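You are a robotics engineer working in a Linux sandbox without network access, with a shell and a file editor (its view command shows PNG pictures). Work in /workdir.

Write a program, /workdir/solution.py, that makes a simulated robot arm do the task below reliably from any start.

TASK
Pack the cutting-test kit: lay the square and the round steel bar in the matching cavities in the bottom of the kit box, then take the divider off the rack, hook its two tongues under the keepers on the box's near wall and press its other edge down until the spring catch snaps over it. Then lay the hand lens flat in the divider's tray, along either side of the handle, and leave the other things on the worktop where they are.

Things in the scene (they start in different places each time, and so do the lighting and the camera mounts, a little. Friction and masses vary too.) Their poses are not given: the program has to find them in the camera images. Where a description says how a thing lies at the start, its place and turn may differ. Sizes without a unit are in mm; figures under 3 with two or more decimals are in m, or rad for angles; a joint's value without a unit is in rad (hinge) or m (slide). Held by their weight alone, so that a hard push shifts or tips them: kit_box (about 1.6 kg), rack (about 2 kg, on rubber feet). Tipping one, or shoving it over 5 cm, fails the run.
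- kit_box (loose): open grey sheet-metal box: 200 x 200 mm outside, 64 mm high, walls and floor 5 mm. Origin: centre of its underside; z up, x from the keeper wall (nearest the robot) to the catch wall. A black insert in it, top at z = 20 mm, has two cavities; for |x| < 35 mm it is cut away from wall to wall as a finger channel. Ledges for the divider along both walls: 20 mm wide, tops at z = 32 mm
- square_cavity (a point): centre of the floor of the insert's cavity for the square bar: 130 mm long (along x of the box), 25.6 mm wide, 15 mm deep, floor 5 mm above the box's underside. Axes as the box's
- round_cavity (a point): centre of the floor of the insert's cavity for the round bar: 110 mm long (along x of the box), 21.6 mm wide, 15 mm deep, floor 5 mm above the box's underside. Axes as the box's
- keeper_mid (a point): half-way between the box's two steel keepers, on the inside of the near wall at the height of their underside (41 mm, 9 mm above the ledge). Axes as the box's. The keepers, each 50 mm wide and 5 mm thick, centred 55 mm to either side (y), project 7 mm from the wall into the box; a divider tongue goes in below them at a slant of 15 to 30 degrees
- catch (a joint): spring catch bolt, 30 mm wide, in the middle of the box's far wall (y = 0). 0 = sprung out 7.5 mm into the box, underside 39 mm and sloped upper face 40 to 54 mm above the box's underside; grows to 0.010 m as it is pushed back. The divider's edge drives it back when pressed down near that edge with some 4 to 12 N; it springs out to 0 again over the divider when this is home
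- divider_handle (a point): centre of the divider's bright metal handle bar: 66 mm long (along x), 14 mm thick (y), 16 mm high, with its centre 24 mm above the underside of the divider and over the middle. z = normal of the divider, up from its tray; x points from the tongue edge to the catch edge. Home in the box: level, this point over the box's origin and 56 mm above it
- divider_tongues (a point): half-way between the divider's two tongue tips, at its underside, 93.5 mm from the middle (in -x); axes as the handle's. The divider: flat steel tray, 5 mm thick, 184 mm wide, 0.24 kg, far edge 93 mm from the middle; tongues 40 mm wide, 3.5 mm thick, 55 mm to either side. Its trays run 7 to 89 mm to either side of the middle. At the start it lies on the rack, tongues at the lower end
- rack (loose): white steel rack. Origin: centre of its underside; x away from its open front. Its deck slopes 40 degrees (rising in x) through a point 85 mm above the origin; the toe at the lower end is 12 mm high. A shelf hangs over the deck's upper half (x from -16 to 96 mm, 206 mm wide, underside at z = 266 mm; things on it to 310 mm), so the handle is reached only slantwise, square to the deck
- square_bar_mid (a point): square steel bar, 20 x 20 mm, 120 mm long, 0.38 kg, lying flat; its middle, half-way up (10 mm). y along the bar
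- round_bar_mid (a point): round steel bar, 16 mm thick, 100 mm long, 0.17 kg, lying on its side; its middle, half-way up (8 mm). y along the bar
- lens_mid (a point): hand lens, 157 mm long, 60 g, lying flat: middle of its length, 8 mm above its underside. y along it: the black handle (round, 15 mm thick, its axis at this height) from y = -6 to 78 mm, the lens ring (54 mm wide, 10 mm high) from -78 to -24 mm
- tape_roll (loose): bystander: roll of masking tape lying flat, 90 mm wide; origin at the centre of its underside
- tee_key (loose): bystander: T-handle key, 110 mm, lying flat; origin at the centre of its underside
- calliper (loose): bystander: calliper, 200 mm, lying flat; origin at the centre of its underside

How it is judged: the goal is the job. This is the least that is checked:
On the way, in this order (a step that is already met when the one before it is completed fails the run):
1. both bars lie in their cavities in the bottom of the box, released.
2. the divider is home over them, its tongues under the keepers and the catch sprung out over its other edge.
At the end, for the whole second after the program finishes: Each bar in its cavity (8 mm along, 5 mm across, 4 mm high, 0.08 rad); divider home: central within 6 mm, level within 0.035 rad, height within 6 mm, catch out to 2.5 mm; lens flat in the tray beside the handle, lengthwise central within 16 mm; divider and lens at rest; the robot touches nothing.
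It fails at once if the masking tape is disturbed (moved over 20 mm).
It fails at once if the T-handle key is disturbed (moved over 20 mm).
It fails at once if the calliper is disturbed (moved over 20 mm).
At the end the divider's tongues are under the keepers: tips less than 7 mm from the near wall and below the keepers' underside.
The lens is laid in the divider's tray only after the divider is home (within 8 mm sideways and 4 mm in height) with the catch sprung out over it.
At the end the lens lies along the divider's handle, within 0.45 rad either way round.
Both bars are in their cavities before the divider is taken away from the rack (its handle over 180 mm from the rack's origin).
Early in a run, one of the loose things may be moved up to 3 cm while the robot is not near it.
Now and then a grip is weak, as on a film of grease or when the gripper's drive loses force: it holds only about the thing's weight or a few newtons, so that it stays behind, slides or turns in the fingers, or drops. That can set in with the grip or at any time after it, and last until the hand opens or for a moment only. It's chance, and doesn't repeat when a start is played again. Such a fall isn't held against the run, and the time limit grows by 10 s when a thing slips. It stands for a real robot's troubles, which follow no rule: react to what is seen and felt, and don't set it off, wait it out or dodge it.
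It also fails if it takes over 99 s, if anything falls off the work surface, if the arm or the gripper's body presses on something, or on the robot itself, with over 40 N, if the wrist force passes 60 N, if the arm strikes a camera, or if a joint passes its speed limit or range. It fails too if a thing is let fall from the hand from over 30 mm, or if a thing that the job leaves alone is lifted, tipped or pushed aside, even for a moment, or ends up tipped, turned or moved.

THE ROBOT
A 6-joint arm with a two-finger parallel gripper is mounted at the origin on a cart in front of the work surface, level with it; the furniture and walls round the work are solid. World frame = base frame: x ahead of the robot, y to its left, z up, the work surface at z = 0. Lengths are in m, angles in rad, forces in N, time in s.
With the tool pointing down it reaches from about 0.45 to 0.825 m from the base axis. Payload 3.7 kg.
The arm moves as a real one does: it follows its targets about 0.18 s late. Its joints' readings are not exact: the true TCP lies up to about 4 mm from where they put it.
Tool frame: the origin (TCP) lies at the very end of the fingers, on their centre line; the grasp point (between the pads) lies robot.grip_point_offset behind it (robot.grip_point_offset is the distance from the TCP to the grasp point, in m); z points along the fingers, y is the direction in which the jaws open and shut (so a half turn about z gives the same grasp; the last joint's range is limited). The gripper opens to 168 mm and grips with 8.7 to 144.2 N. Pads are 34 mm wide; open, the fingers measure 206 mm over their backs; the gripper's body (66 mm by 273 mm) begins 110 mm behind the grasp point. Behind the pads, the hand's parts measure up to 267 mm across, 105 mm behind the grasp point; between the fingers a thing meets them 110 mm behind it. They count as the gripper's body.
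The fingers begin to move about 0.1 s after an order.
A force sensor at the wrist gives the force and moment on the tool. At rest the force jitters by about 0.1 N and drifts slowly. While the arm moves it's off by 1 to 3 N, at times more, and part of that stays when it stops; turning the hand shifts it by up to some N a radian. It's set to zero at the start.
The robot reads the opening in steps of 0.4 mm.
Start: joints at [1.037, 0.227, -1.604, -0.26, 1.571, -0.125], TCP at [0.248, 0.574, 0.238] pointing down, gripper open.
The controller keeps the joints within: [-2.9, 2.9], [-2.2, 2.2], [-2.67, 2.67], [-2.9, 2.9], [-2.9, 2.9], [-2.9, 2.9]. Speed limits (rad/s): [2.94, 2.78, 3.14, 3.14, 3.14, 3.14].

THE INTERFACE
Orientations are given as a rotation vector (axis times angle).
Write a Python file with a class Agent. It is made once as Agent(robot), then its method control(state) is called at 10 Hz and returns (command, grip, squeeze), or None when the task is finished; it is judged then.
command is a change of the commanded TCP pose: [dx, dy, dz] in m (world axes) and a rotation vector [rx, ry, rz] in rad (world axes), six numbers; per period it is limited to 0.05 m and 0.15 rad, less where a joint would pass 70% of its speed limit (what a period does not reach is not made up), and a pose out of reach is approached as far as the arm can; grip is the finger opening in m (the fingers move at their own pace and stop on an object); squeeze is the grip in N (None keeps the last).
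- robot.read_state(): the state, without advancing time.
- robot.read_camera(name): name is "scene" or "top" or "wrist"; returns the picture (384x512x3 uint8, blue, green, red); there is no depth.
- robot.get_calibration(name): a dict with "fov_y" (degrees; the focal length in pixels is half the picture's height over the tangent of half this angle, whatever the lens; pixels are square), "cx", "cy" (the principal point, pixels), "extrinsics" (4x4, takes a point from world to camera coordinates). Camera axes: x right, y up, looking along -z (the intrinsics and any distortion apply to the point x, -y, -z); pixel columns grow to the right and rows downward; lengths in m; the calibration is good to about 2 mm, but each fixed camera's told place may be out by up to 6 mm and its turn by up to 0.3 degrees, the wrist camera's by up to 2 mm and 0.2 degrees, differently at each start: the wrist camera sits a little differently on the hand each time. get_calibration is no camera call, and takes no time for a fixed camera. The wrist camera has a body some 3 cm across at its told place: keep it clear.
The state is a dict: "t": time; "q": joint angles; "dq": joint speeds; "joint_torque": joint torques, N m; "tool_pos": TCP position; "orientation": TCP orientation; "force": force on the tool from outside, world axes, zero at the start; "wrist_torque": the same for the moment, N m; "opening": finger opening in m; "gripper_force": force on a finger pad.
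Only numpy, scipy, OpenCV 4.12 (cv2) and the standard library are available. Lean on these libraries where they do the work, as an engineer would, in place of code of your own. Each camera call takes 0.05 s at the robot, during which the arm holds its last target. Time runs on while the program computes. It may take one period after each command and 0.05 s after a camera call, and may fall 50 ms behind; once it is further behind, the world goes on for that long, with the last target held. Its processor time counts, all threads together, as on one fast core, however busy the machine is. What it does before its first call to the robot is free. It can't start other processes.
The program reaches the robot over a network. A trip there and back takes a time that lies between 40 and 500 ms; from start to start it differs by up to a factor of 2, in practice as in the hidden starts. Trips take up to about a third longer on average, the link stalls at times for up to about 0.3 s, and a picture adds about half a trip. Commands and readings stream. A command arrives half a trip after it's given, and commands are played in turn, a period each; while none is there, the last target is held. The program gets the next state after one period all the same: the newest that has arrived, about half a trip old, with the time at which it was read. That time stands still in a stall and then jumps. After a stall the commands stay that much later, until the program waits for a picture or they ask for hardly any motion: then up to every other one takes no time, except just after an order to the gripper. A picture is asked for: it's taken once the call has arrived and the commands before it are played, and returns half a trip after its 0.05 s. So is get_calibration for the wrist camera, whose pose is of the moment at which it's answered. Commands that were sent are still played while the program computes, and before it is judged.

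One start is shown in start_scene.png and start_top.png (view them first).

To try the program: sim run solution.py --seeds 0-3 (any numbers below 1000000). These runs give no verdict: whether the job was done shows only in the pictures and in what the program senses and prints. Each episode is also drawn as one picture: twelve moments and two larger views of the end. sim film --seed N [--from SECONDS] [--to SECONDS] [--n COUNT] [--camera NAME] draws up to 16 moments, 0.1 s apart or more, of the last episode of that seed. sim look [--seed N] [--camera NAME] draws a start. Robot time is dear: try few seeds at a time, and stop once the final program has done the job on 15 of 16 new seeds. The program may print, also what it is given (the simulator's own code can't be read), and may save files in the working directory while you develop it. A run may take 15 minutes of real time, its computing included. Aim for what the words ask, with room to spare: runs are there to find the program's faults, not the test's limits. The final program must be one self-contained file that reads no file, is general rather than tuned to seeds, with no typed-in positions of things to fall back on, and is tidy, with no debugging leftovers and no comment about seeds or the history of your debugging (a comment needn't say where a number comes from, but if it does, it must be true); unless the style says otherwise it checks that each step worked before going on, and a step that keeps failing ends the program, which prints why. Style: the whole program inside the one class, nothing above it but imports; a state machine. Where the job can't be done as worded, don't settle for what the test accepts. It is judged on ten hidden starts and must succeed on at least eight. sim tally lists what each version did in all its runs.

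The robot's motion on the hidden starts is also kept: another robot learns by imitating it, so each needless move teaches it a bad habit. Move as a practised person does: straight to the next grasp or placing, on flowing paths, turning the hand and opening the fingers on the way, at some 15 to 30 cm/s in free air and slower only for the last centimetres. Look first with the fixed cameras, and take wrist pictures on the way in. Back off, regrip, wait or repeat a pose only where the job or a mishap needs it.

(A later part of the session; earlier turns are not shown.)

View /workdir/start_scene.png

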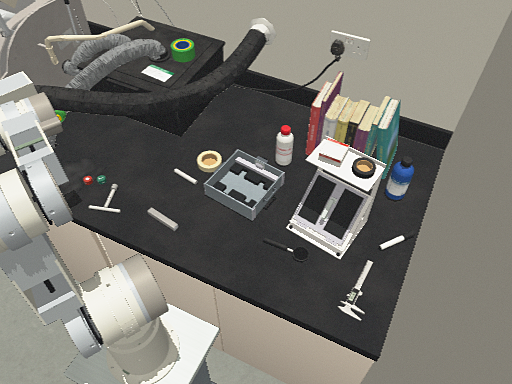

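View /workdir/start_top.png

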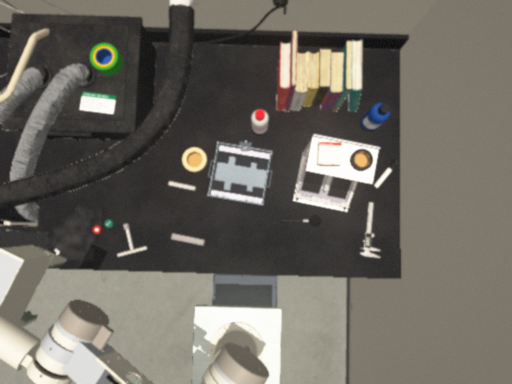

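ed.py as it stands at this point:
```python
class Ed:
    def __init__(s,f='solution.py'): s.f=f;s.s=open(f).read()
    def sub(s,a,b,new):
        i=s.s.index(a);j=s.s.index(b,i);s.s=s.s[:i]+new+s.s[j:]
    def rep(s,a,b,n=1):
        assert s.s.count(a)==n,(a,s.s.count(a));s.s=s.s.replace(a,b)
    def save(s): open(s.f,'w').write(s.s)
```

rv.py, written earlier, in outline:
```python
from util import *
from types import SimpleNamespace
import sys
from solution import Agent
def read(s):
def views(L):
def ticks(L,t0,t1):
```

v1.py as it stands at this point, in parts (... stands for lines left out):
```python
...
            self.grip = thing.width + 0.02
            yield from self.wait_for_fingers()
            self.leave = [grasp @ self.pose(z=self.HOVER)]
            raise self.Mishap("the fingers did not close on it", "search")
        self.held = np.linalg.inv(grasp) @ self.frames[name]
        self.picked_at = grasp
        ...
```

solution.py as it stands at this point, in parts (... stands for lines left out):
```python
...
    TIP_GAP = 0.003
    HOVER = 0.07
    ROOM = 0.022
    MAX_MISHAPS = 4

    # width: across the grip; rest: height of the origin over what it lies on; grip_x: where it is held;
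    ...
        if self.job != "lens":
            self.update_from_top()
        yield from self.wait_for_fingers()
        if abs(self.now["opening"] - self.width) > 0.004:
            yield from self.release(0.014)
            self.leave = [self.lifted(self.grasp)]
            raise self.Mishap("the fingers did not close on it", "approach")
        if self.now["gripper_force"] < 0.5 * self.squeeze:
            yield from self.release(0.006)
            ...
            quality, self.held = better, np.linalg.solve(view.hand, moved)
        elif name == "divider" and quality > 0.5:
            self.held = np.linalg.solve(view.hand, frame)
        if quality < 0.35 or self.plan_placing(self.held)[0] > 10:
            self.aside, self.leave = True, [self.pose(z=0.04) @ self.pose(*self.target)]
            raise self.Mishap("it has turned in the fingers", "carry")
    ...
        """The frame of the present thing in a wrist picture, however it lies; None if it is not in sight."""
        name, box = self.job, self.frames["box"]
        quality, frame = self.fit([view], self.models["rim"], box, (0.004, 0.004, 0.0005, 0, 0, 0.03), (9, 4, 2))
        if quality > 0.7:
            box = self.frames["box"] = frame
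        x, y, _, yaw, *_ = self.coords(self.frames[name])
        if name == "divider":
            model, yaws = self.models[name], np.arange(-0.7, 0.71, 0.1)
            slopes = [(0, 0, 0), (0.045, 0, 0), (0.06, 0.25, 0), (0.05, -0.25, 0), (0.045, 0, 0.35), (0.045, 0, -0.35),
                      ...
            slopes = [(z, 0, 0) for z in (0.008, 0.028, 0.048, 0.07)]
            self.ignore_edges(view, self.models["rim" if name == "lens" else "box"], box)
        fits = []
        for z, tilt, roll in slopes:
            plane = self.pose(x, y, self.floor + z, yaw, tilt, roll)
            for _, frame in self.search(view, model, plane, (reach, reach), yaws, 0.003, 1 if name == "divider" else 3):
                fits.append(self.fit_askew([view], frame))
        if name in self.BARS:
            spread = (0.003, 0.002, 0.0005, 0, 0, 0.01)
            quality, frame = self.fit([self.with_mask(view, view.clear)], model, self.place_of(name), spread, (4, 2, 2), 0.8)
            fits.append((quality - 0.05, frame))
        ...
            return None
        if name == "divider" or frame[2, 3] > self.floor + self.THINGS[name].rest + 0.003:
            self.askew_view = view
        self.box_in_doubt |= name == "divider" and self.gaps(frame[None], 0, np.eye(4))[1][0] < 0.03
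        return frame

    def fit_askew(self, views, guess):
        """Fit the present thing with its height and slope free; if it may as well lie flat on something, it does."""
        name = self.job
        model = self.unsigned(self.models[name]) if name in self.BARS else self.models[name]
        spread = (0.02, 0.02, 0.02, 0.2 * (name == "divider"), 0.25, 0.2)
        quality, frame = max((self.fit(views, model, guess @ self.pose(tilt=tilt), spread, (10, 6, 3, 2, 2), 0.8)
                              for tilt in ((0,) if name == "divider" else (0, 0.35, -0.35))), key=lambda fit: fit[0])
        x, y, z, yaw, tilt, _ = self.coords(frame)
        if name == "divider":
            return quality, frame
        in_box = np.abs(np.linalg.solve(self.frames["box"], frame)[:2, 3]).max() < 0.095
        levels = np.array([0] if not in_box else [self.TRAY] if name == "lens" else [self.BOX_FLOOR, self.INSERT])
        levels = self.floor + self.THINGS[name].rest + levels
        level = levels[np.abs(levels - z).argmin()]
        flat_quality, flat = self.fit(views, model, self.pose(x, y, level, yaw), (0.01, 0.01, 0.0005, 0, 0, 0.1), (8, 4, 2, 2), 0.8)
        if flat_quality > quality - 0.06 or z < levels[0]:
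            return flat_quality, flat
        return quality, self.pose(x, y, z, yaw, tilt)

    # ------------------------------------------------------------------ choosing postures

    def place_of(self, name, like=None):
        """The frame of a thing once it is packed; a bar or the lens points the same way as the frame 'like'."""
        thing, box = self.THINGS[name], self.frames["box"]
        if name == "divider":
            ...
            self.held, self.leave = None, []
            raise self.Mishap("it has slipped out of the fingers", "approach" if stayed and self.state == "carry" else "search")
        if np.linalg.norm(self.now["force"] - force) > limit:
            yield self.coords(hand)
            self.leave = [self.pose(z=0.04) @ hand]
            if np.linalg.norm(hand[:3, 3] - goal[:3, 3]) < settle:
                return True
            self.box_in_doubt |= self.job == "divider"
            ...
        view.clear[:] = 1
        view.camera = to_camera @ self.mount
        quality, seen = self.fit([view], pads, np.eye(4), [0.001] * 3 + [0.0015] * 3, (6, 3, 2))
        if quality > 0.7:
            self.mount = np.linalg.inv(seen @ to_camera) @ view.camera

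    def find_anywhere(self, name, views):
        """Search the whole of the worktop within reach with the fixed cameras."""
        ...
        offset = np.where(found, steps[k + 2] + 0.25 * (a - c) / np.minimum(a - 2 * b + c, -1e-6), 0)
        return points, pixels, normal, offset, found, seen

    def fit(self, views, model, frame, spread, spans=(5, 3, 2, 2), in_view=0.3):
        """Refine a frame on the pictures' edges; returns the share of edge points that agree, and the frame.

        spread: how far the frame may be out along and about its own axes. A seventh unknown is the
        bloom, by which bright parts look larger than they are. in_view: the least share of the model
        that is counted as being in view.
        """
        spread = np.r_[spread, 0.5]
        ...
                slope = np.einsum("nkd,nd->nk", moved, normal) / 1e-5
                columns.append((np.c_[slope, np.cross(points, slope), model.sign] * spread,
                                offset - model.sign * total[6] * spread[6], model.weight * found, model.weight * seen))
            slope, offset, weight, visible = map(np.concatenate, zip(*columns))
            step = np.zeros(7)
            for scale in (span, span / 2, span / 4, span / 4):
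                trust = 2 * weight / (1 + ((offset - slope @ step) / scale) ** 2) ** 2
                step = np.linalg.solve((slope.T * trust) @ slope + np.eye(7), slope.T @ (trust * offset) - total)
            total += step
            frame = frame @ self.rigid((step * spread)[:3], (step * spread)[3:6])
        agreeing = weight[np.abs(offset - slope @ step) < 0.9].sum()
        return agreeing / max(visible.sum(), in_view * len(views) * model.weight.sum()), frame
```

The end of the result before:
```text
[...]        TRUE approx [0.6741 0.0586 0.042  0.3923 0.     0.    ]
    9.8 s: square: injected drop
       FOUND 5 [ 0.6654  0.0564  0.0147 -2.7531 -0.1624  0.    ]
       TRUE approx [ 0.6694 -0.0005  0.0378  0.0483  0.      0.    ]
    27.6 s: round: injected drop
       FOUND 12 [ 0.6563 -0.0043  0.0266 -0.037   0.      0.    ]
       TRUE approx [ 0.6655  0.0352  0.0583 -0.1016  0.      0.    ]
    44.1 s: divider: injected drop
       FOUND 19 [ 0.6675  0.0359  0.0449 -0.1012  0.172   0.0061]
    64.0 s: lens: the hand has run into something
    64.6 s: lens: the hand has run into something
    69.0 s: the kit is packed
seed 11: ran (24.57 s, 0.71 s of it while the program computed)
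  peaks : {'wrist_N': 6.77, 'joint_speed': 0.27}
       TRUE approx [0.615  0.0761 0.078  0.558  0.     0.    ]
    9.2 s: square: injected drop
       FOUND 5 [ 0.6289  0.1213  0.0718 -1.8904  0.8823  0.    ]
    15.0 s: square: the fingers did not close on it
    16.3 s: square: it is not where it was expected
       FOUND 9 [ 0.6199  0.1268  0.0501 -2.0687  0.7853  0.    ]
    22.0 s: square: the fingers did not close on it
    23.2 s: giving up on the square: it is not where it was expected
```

```bash
cd /workdir; python3 rv.py 11; cp /tmp/a.png /tmp/b.png; python3 rv.py 10; grep -v "fit [0-9]* \['\(box\|rack\)" runs/s10/out.txt | cut -c1-150 | tail -62
```

View /tmp/b.png

View /tmp/a.png

```text
    20.9 aim ['round'] [0.5523 0.2317 0.0734 1.9229 0.45   0.    ] cpu 0.00
       fit 10 ['round'] 1.00 [0.5423 0.2468 0.0068 1.9227 0.     0.    ] d [ 0.0002 -0.0008  0.0004 -0.0002  0.      0.    ]
       fit 10 ['round'] 0.63 [0.5527 0.2184 0.0064 1.9227 0.     0.    ] d [ 0.      0.0017  0.     -0.0501  0.      0.    ]
    22.3 close ['round'] [0.5395 0.2543 0.0076 1.9227 0.35   0.    ] cpu 0.00
    22.9 carry ['round'] [0.5398 0.2536 0.0104 1.9227 0.35   0.    ] cpu 0.07
       TRUE approx [ 0.6694 -0.0005  0.0378  0.0483  0.      0.    ]
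    27.6 s: round: injected drop
    27.6 search ['round'] [ 0.6774 -0.0002  0.0415  0.0483  0.35   -0.    ] cpu 0.00
       FOUND 12 [ 0.6563 -0.0043  0.0266 -0.037   0.      0.    ]
    29.1 approach ['round'] [ 0.6399 -0.022   0.1477  0.0448  0.0061 -0.    ] cpu 0.15
    30.4 aim ['round'] [ 0.6503 -0.0041  0.0933 -0.037   0.15    0.    ] cpu 0.00
    31.8 close ['round'] [ 0.6564 -0.0039  0.009  -0.0457  0.15    0.    ] cpu 0.00
    32.4 carry ['round'] [ 0.656  -0.0039  0.0118 -0.0457  0.15    0.    ] cpu 0.00
    33.4 lay ['round'] [ 0.6609 -0.0064  0.0925 -0.1008  0.15    0.    ] cpu 0.00
       fit 15 ['round'] 0.42 [ 0.6558 -0.0061  0.0932 -0.0989  0.0007 -0.    ] d [-0.     -0.0005  0.     -0.0012  0.0003  0.    ]
       fit 15 ['round'] 0.30 [ 0.6401 -0.0043  0.0906 -0.0984  0.0004 -0.    ] d [ 0.     -0.0002 -0.0001 -0.0007 -0.      0.    ]
       fit 15 ['round'] 0.45 [ 0.6479 -0.0054  0.092  -0.0992  0.0006 -0.    ] d [-0.     -0.0005  0.0001 -0.0016  0.0002  0.    ]
       fit 15 ['round'] 0.86 [ 0.6658 -0.0072  0.0945 -0.0992  0.0007 -0.    ] d [ 0.0021 -0.0006  0.0002 -0.0016  0.0003  0.    ]
       fit 15 ['round'] 0.83 [ 0.6659 -0.0072  0.0957 -0.0994  0.0004 -0.    ] d [-0.0056 -0.0006  0.0001 -0.0018 -0.      0.    ]
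       fit 16 ['round'] 0.73 [ 0.6626 -0.0067  0.0113 -0.1081  0.      0.    ] d [ 0.0044  0.0001 -0.     -0.0065  0.      0.    ]
    35.4 approach ['divider'] [ 0.6522 -0.005   0.0112 -0.0985  0.1497 -0.    ] cpu 0.02
    38.0 aim ['divider'] [ 0.5728 -0.3176  0.144  -0.2131  0.6981  0.    ] cpu 0.00
       fit 17 ['divider'] 1.00 [ 0.627  -0.323   0.0812 -0.1918  0.6957 -0.0001] d [-0.0014 -0.0013 -0.0004  0.0164 -0.0023  0.0136]
       fit 17 ['divider'] 0.71 [ 0.6551 -0.3285  0.1051 -0.192   0.6965  0.0004] d [ 0.0008 -0.0007 -0.0005  0.0162 -0.0016  0.0139]
       fit 17 ['shelf'] 0.53 [ 0.6294 -0.3275 -0.002  -0.174   0.      0.    ] d [ 0.0003 -0.0039 -0.0004  0.0178  0.      0.    ]
    39.4 close ['divider'] [ 0.6192 -0.3215  0.0908 -0.1918  0.6957 -0.0001] cpu 0.00
    40.0 carry ['divider'] [ 0.6174 -0.3211  0.093  -0.1918  0.6957 -0.0001] cpu 0.05
       TRUE approx [ 0.6655  0.0352  0.0583 -0.1016  0.      0.    ]
    44.1 s: divider: injected drop
    44.1 search ['divider'] [ 0.6655  0.0352  0.0736 -0.1016  0.      0.    ] cpu 0.00
       FOUND 19 [ 0.6675  0.0359  0.0449 -0.1012  0.172   0.0061]
    45.3 approach ['divider'] [ 0.6366  0.0206  0.1487 -0.1016  0.0091  0.0003] cpu 0.19
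    46.4 aim ['divider'] [ 0.6534  0.0369  0.1262 -0.1012  0.172   0.0061] cpu 0.00
    47.8 close ['divider'] [ 0.6657  0.0359  0.0576 -0.1005  0.1698  0.0062] cpu 0.00
    48.4 carry ['divider'] [ 0.6652  0.036   0.0604 -0.1005  0.1698  0.0062] cpu 0.00
    51.4 hook ['divider'] [ 0.6648  0.0365  0.1179 -0.1012  0.3142 -0.    ] cpu 0.00
       fit 23 ['divider'] 1.00 [ 0.6673  0.0367  0.1061 -0.1012  0.3087 -0.0002] d [ 0.0002  0.     -0.0005 -0.0001 -0.0007 -0.0004]
       fit 24 ['divider'] 0.99 [ 0.6598  0.0369  0.0593 -0.101   0.2987 -0.0006] d [ 0.     -0.      0.0001 -0.0001 -0.0008 -0.0002]
    53.2 press ['divider'] [ 0.6547  0.0375  0.0687 -0.101   0.2813  0.0003] cpu 0.01
       fit 25 ['rim'] 1.00 [ 0.6619  0.0355 -0.0023 -0.1002  0.      0.    ] d [ 0.0003 -0.0013  0.0006  0.001   0.      0.    ]
       fit 25 ['divider'] 1.00 [ 0.6619  0.0372  0.0303 -0.1005 -0.0081  0.0042] d [-0.0002  0.0017  0.0006 -0.0003 -0.0081  0.0042]
       fit 25 ['divider'] 1.00 [ 0.6619  0.0372  0.0303 -0.1004 -0.0044  0.0039] d [ 0.0002  0.0017 -0.005  -0.0002 -0.0644  0.0039]
       fit 25 ['divider'] 0.83 [ 0.6633  0.0346  0.0446 -0.0972 -0.0014 -0.0605] d [ 0.0031 -0.0007  0.0034  0.003  -0.1214 -0.0601]
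       catch -0.0005000000000000004
    55.8 approach ['lens'] [ 0.6613  0.0369  0.0462 -0.101  -0.0265  0.0006] cpu 0.02
    58.7 aim ['lens'] [ 0.4011 -0.2283  0.074  -1.491   0.      0.    ] cpu 0.00
       fit 26 ['lens'] 0.81 [ 0.3832 -0.2303  0.0061 -1.5078  0.      0.    ] d [-0.0004  0.002  -0.0001 -0.0168  0.      0.    ]
       fit 26 ['lens'] 0.44 [ 0.3809 -0.1945  0.0062 -1.5422  0.      0.    ] d [-0.0013 -0.      0.     -0.0011  0.      0.    ]
    60.2 close ['lens'] [ 0.3825 -0.2193  0.0021 -1.5078  0.      0.    ] cpu 0.00
    60.7 carry ['lens'] [ 0.3825 -0.2193  0.005  -1.5078  0.      0.    ] cpu 0.07
    64.0 s: lens: the hand has run into something
    64.6 s: lens: the hand has run into something
    66.0 lay ['lens'] [ 0.6578  0.0841  0.1002 -0.1002  0.      0.    ] cpu 0.00
       fit 27 ['lens'] 0.87 [ 0.6694  0.0839  0.1058 -0.1124  0.0024 -0.0006] d [ 0.0002 -0.     -0.0009 -0.0008 -0.      0.    ]
       fit 27 ['divider'] 1.00 [ 0.6614  0.0366  0.0271 -0.1051 -0.0096  0.0011] d [-0.0004 -0.0006 -0.0032 -0.0046 -0.0015 -0.0031]
       fit 27 ['divider'] 0.76 [ 0.6255  0.0409  0.0293 -0.101  -0.0054  0.0049] d [ 0.0009  0.0001 -0.0013 -0.0006  0.0027  0.0008]
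       fit 28 ['lens'] 0.79 [ 0.6693  0.0831  0.0432 -0.0979  0.0015  0.    ] d [0.0005 0.0001 0.     0.0023 0.0015 0.    ]
    67.8 next [] [ 0.6578  0.0841  0.0429 -0.1002  0.      0.    ] cpu 0.01
    69.0 s: the kit is packed
    69.0 done [] [ 0.6578  0.0841  0.1052 -0.1002  0.      0.    ] cpu 0.00
seed 10 drawn, picture: /workdir/pics/film_37_10.png
1 run
```

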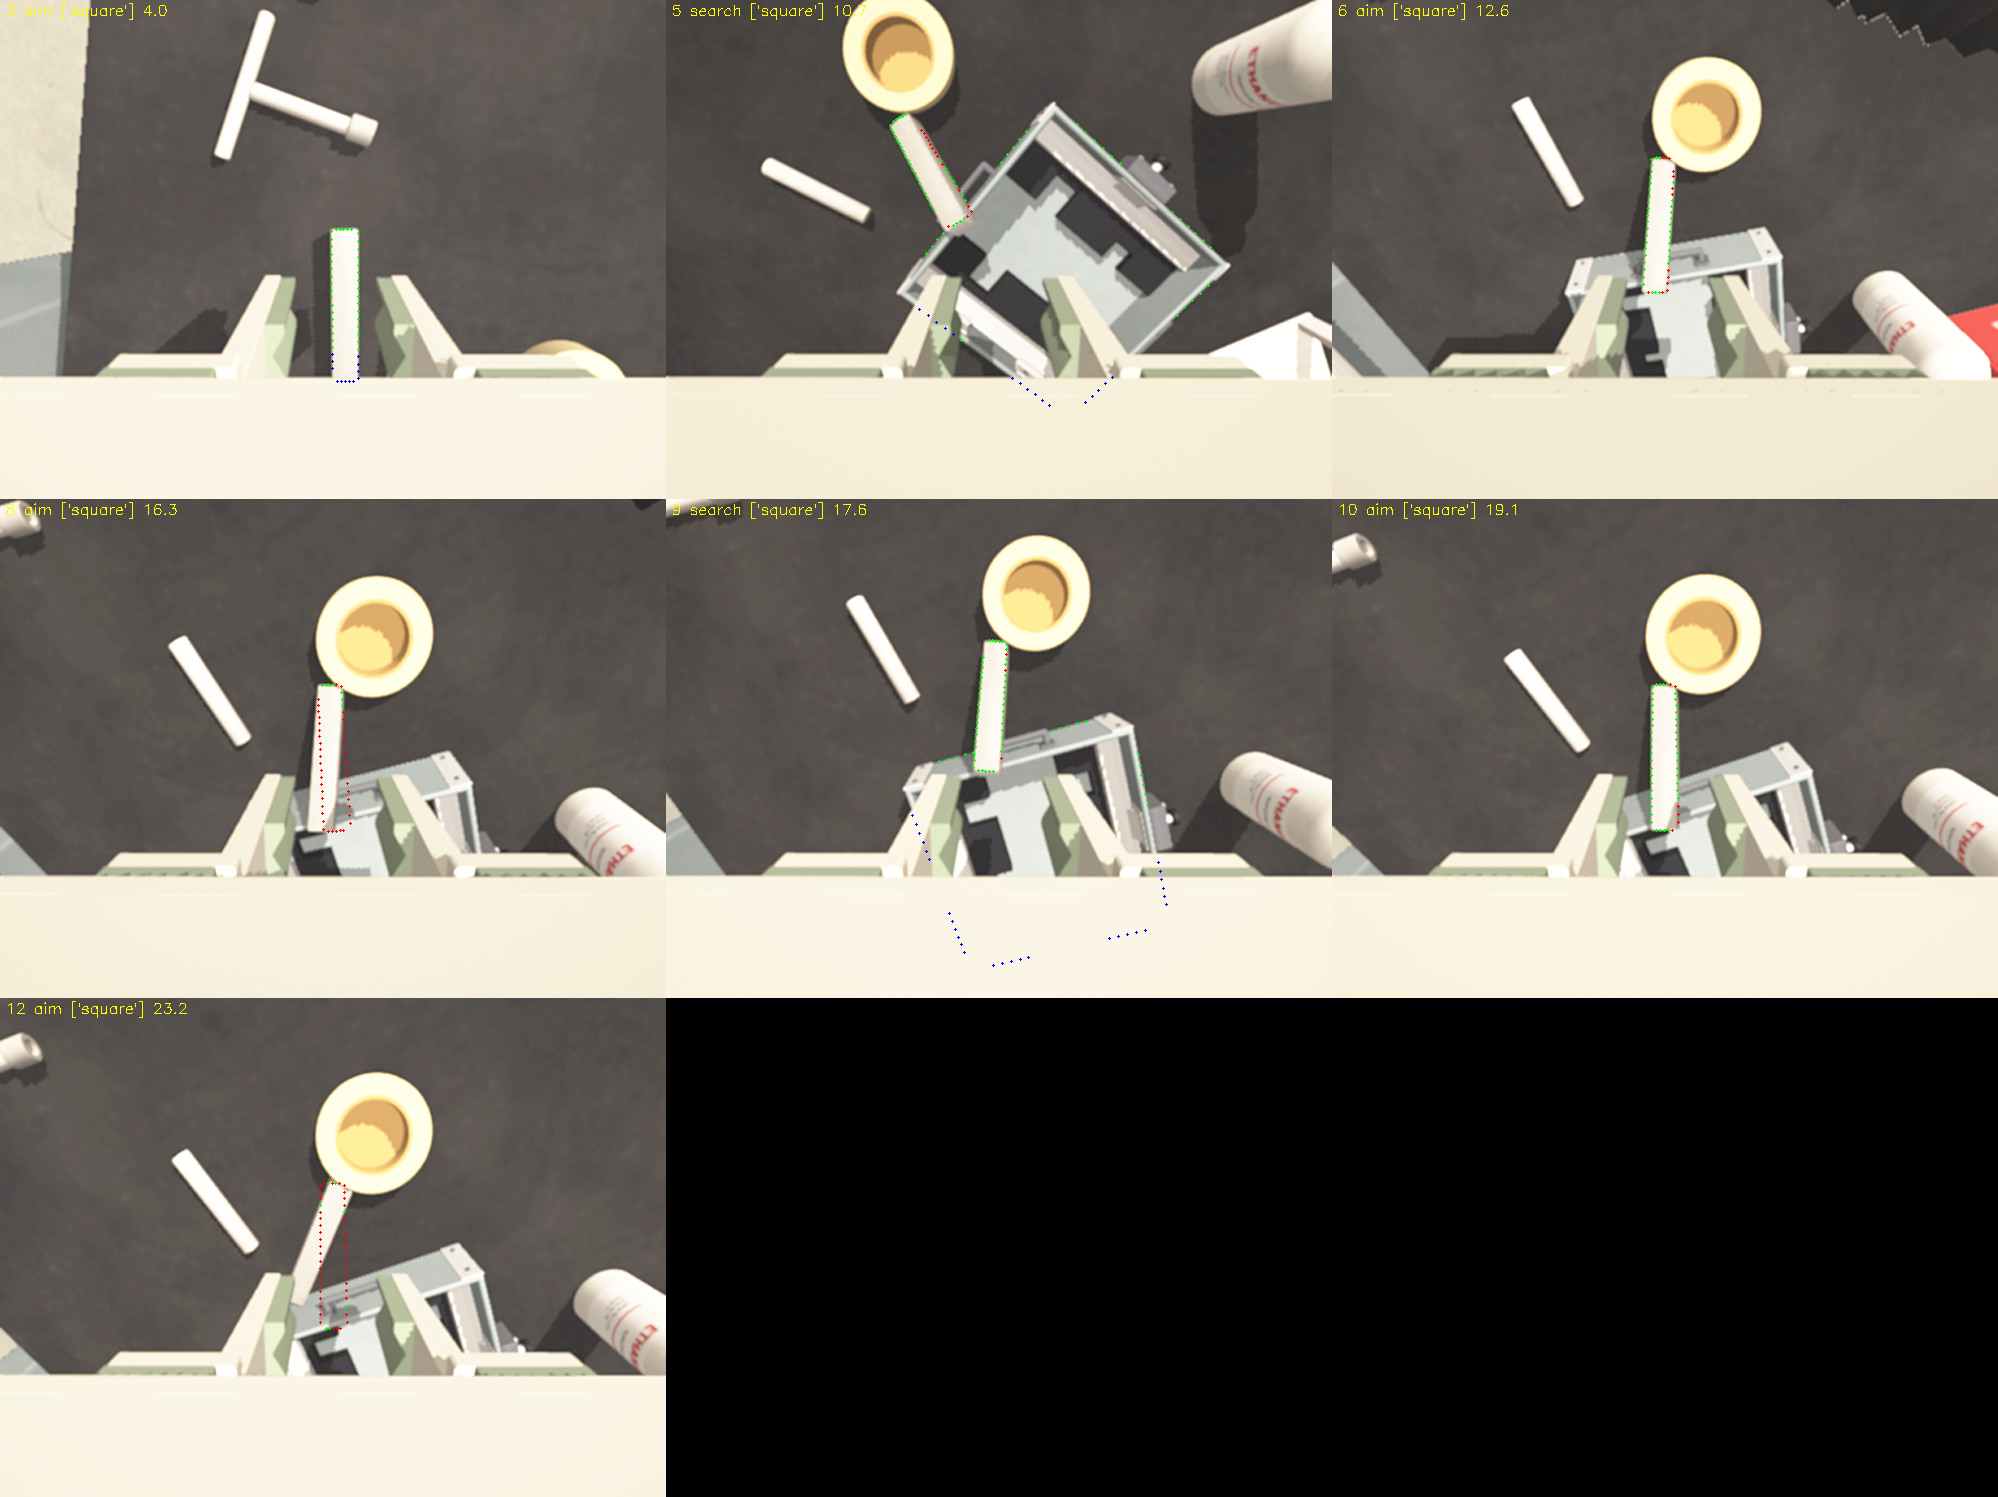

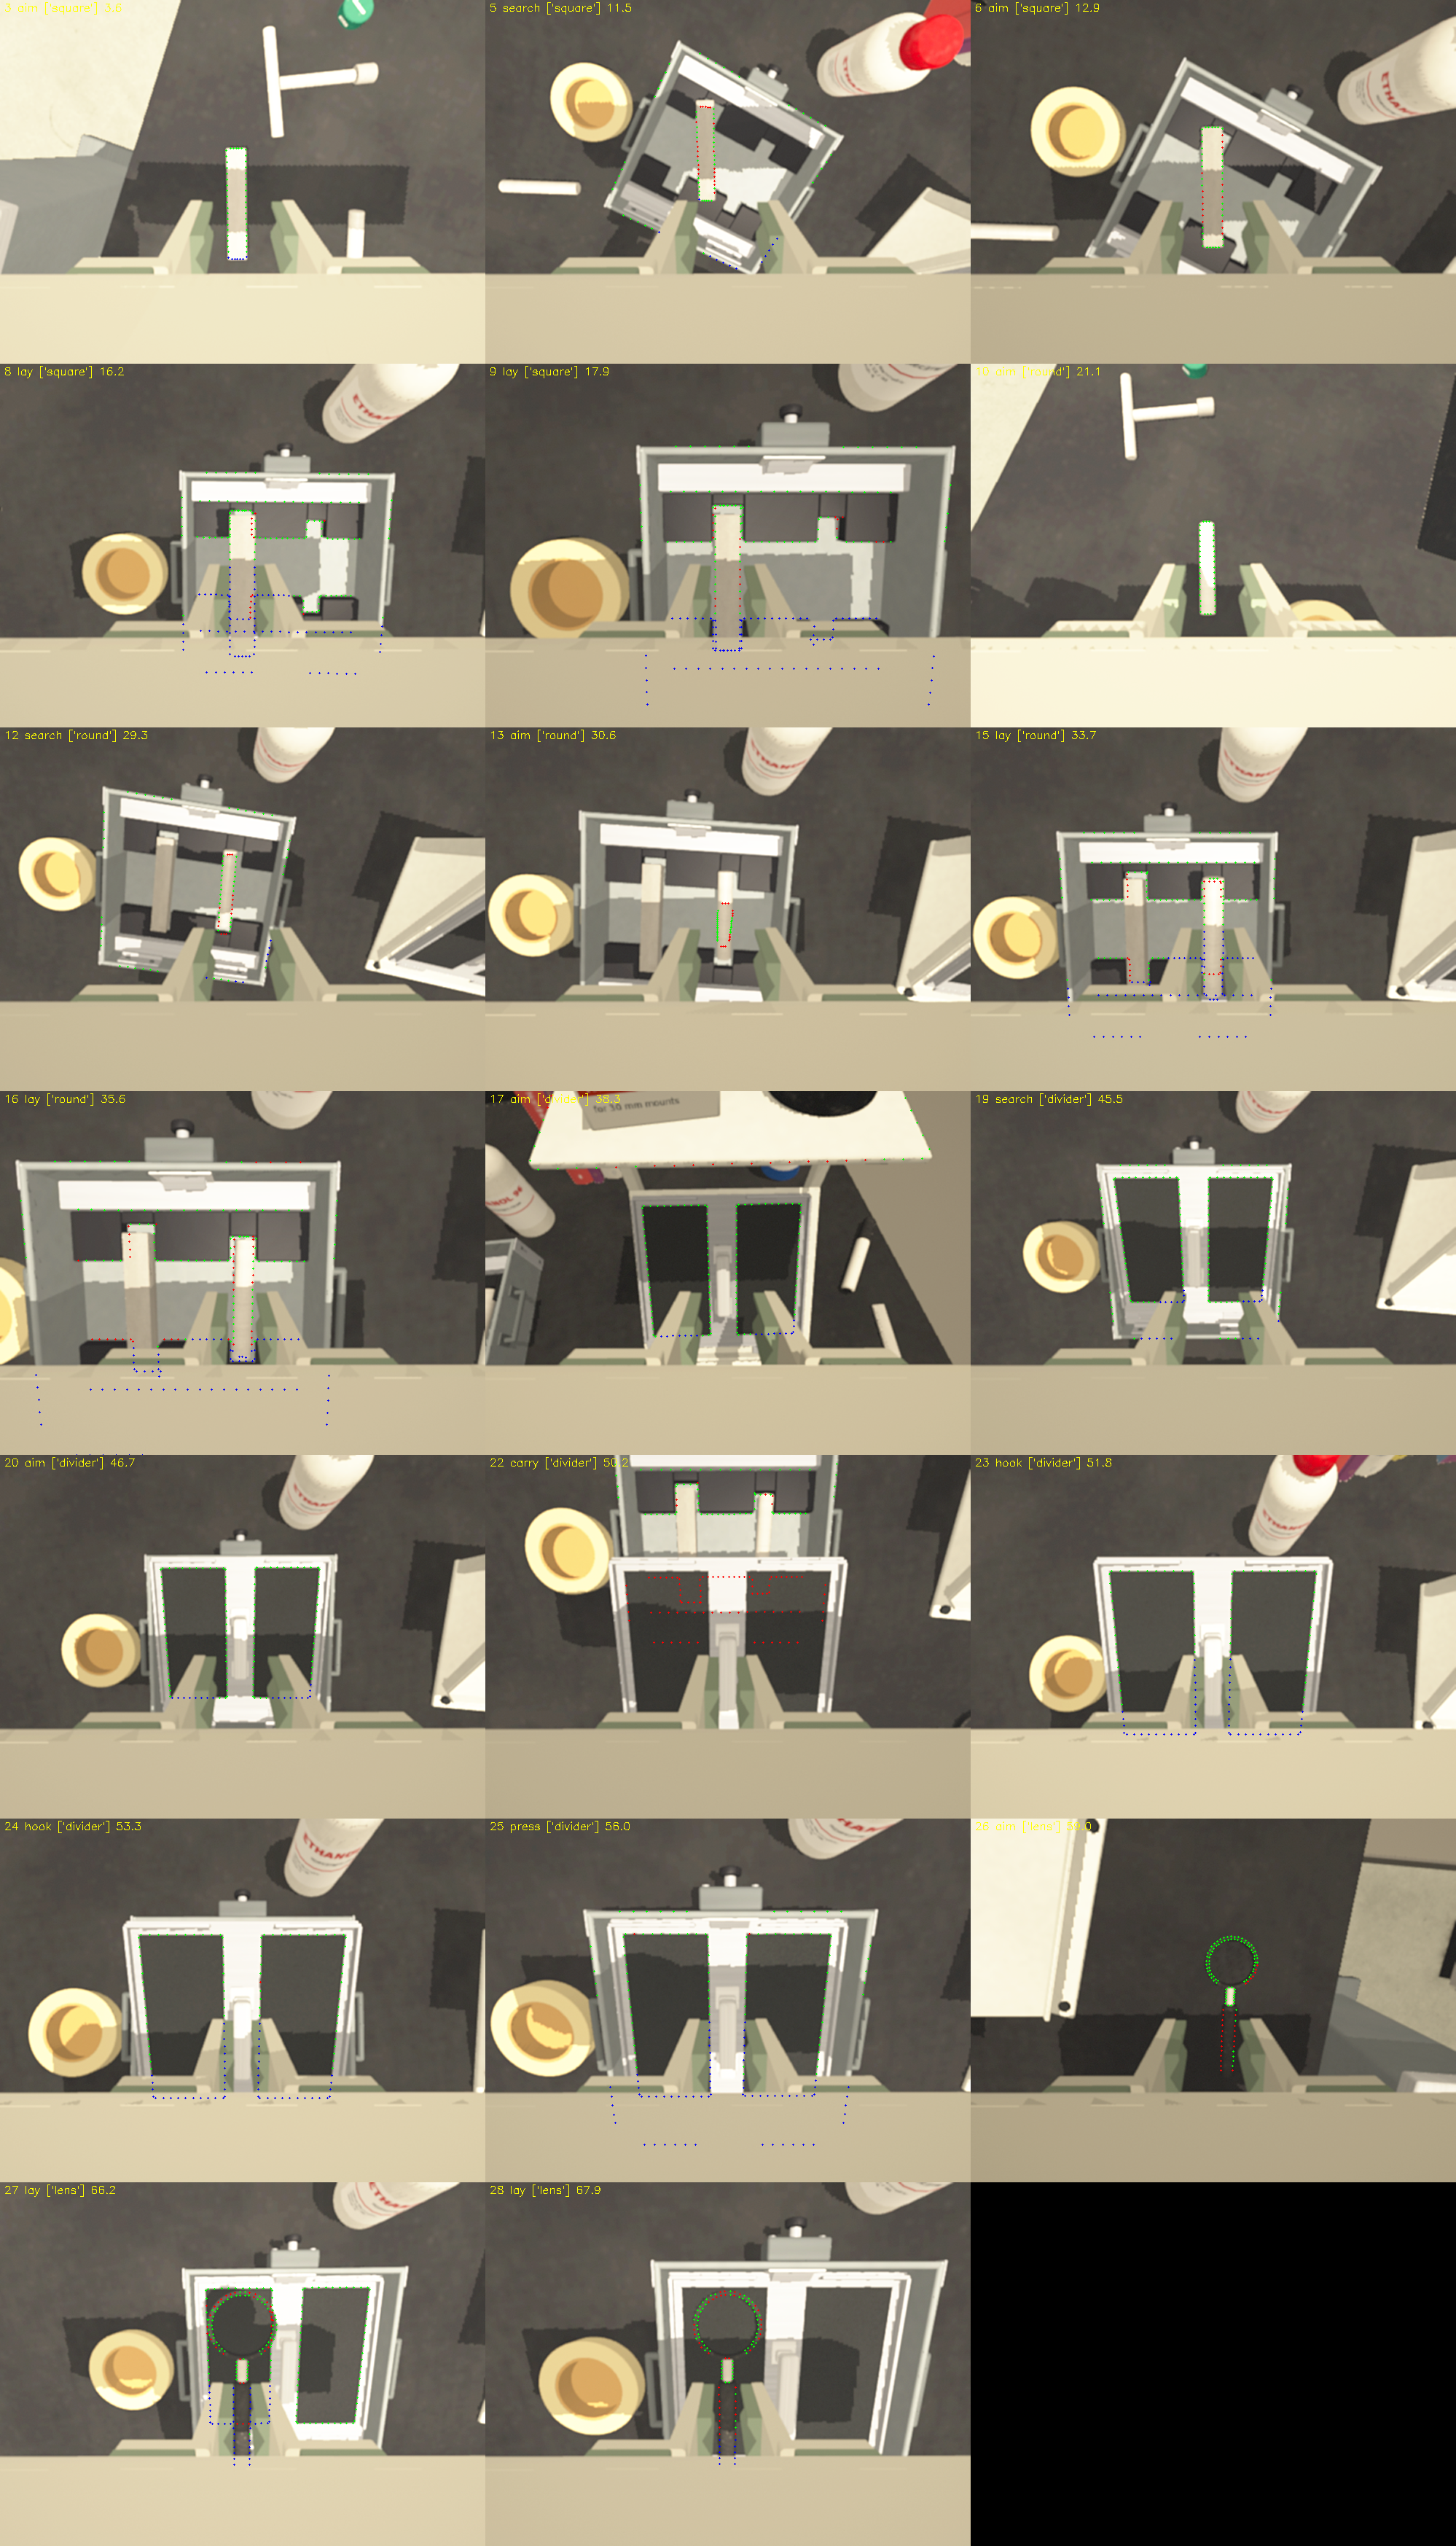

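```bash
cd /workdir; python3 rv.py 11 14.2 15.0 | cut -c1-140; python3 - <<'E'
from ed import Ed
e=Ed()
e.sub("    def fit_askew","    # ------------------------------------------------------------------ choosing",'''    def fit_askew(self, views, guess):
        """Fit the present thing as lying flat or, if that fits clearly better, as leaning with one end down."""
        name = self.job
        thing, model = self.THINGS[name], self.models[name]
        if name == "divider":
            return self.fit(views, model, guess, (0.02, 0.02, 0.02, 0.2, 0.2, 0.2), (10, 6, 3, 2, 2), 0.8)
        model = self.unsigned(model) if name in self.BARS else model
        eye, to_box = views[-1].camera[:3, 3], np.linalg.inv(self.frames["box"])
        yaw, length = self.coords(guess)[3], thing.half[0]
        fits = []
        for level, tilt in product((0, self.TRAY) if name == "lens" else (0, self.BOX_FLOOR, self.INSERT), (0, 0.2, -0.2, 0.6, -0.6)):
            height = self.floor + level + thing.rest
            middle = eye + (guess[:3, 3] - eye) * (height + length * abs(np.sin(tilt)) - eye[2]) / (guess[2, 3] - eye[2])
            start, foot = self.pose(*middle, yaw, tilt), np.array([-np.sign(tilt) * length, 0, 0])
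            if (np.abs(self.apply(to_box @ start, foot)[:2]).max() < 0.1) != (level > 0):
                continue
            spread = (0.02, 0.02, 0.02) + ((0.3 * (name == "square"), 0.25) if tilt else (0, 0)) + (0.15,)
            quality, frame = self.fit(views, model, start, spread, (10, 6, 3, 2), 0.8, (foot, height))
            if frame[2, 3] > height - 0.002:
                fits.append((quality - 0.05 * (tilt != 0), self.pose(*self.coords(frame)[:5])))
        return max(fits, key=lambda fit: fit[0], default=(0, guess))

''')
e.rep("spans=(5, 3, 2, 2), in_view=0.3):","spans=(5, 3, 2, 2), in_view=0.3, rests=None):")
e.rep("that is counted as being in view.","that is counted as being in view. rests: a point of the model and the height it is known to have.")
e.rep('''            slope, offset, weight, visible = map(np.concatenate, zip(*columns))
''','''            slope, offset, weight, visible = map(np.concatenate, zip(*columns))
            prior, pull = np.eye(7), -total
            if rests:
                rise = np.r_[frame[2, :3], np.cross(rests[0], frame[2, :3]), 0] * spread / 0.0005
                prior = prior + np.outer(rise, rise)
                pull = pull + rise * (rests[1] - self.apply(frame, rests[0])[2]) / 0.0005
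''')
e.rep("slope + np.eye(7), slope.T @ (trust * offset) - total)","slope + prior, slope.T @ (trust * offset) + pull)")
e.rep('''        fits = []
        for z, tilt, roll in slopes:
            plane = self.pose(x, y, self.floor + z, yaw, tilt, roll)
            for _, frame in self.search(view, model, plane, (reach, reach), yaws, 0.003, 1 if name == "divider" else 3):
                fits.append(self.fit_askew([view], frame))
''','''        matches = [match for z, tilt, roll in slopes
                   for match in self.search(view, model, self.pose(x, y, self.floor + z, yaw, tilt, roll), (reach, reach), yaws, 0.003, 2)]
        fits = [self.fit_askew([view], frame) for _, frame in sorted(matches, key=lambda match: -match[0])[:7]]
''')
e.rep('''        if quality > 0.7:
            box = self.frames["box"] = frame
''','''        if quality > 0.7:
            box = self.frames["box"] = frame
        self.box_in_doubt = name == "divider" and quality <= 0.7
''')
e.rep('''        self.box_in_doubt |= name == "divider" and self.gaps(frame[None], 0, np.eye(4))[1][0] < 0.03
''','')
e.rep('''        if abs(self.now["opening"] - self.width) > 0.004:
            yield from self.release(0.014)
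''','''        if not -0.004 < self.now["opening"] - self.width < (0.0095 if self.job == "square" else 0.004):
            self.askew_view = None
            yield from self.release(0.014)
''')
e.rep('"the fingers did not close on it", "approach"','"the fingers did not close on it", "search"')
e.rep("if quality < 0.35 or self.plan_placing",'if quality < 0.35 or self.now["opening"] > self.width + 0.003 or self.plan_placing')
e.rep("            yield self.coords(hand)\n","            yield self.coords(hand)\n            yield from self.pause(3)\n")
e.rep("MAX_MISHAPS = 4","MAX_MISHAPS = 5")
e.save()
E
cat > t9.py <<'E'
from rv import *
import time
def agent(w,floor=-.002):
    a=Agent(None);a.jobs=list(w.jobs);a.frames=dict(w.frames);a.floors=[floor];a.mount=w.mount;return a
if __name__=='__main__':
  ims=[]
  for s in sys.argv[1:]:
    L=read(s);V=views(L)
    for i,w in V.items():
        if w.at=='search' and w.name=='wrist':
            a=agent(w);t=time.time();f=a.find_fallen(w,.12);t=time.time()-t
            if f is None: print(s,i,None);continue
            print(s,i,a.job,a.coords(f),'%.2f'%t,end=' ')
            o=draw(a,w,a.unsigned(a.models[a.job]),f,k=2)[:560]
            if V.get(i+1) and V[i+1].at=='aim':
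                q,f=a.fit_askew([w,V[i+1]],f);print('%.2f'%q,a.coords(f),end='');o2=draw(a,V[i+1],a.unsigned(a.models[a.job]),f,k=2)[:560]
            else: o2=o*0
            ims.append(np.hstack([o[:,200:850],o2[:,200:850]]));print()
  ims+=[ims[0]*0]*(len(ims)%2);h=len(ims)//2
  cv2.imwrite('/tmp/a.png',np.hstack([np.vstack(ims[:h]),np.vstack(ims[h:])]))
E
python3 t9.py 10 11
```

View /tmp/a.png

```text
14.56 close [ 0.6245  0.1213  0.0595  1.1546 -0.1509] cmd [ 0.6241  0.1209  0.0586 -0.1528] o6.7/0 g4.7 F [1.  0.6 3.7] [ 0.57 -0.3  -0.01]
14.66 close [ 0.6248  0.1215  0.0597  1.1545 -0.15  ] cmd [ 0.6241  0.1209  0.0586 -0.1528] o0.7/0 g3.3 F [1.5 3.3 6.1] [ 0.92 -0.43 -0.  ]
14.75 close [ 0.6248  0.1216  0.0597  1.1545 -0.1497] cmd [ 0.6241  0.1209  0.0586 -0.1528] o0.4/34 g3.4 F [1.4 3.3 6.8] [ 0.88 -0.35 -0.01]
14.85 close [ 0.6248  0.1216  0.0597  1.1545 -0.1497] cmd [ 0.6241  0.1209  0.0586 -0.1528] o0.4/34 g3.3 F [1.2 2.9 7. ] [ 0.88 -0.35  0.  ]
14.96 close [ 0.6248  0.1216  0.0597  1.1545 -0.1497] cmd [ 0.6241  0.1209  0.0586 -0.1528] o0.4/34 g3.3 F [1.5 3.1 7. ] [ 0.88 -0.35 -0.  ]
10 5 square [ 0.6667  0.0571  0.0128 -2.7452 -0.      0.    ] 0.15 0.71 [ 0.6736  0.0583  0.0298 -2.7405  0.0297  0.    ]
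10 12 round [ 0.6561 -0.0044  0.0261 -0.0321 -0.      0.    ] 0.12 0.66 [ 0.6564 -0.0041  0.026  -0.0464 -0.      0.    ]
10 19 divider [ 0.6675  0.036   0.0449 -0.1015  0.1716  0.0069] 0.13 1.00 [ 0.6678  0.0358  0.0453 -0.1006  0.1694  0.0058]
11 5 square [ 0.6218  0.1182  0.0435 -1.9886  0.6336  0.    ] 0.14 0.61 [ 0.6215  0.1152  0.0376 -1.9919  0.5194 -0.    ]
11 9 square [ 0.6203  0.1265  0.0502 -2.0738  0.7808  0.    ] 0.12 0.81 [ 0.6174  0.1211  0.0403 -2.0699  0.5675  0.    ]
```

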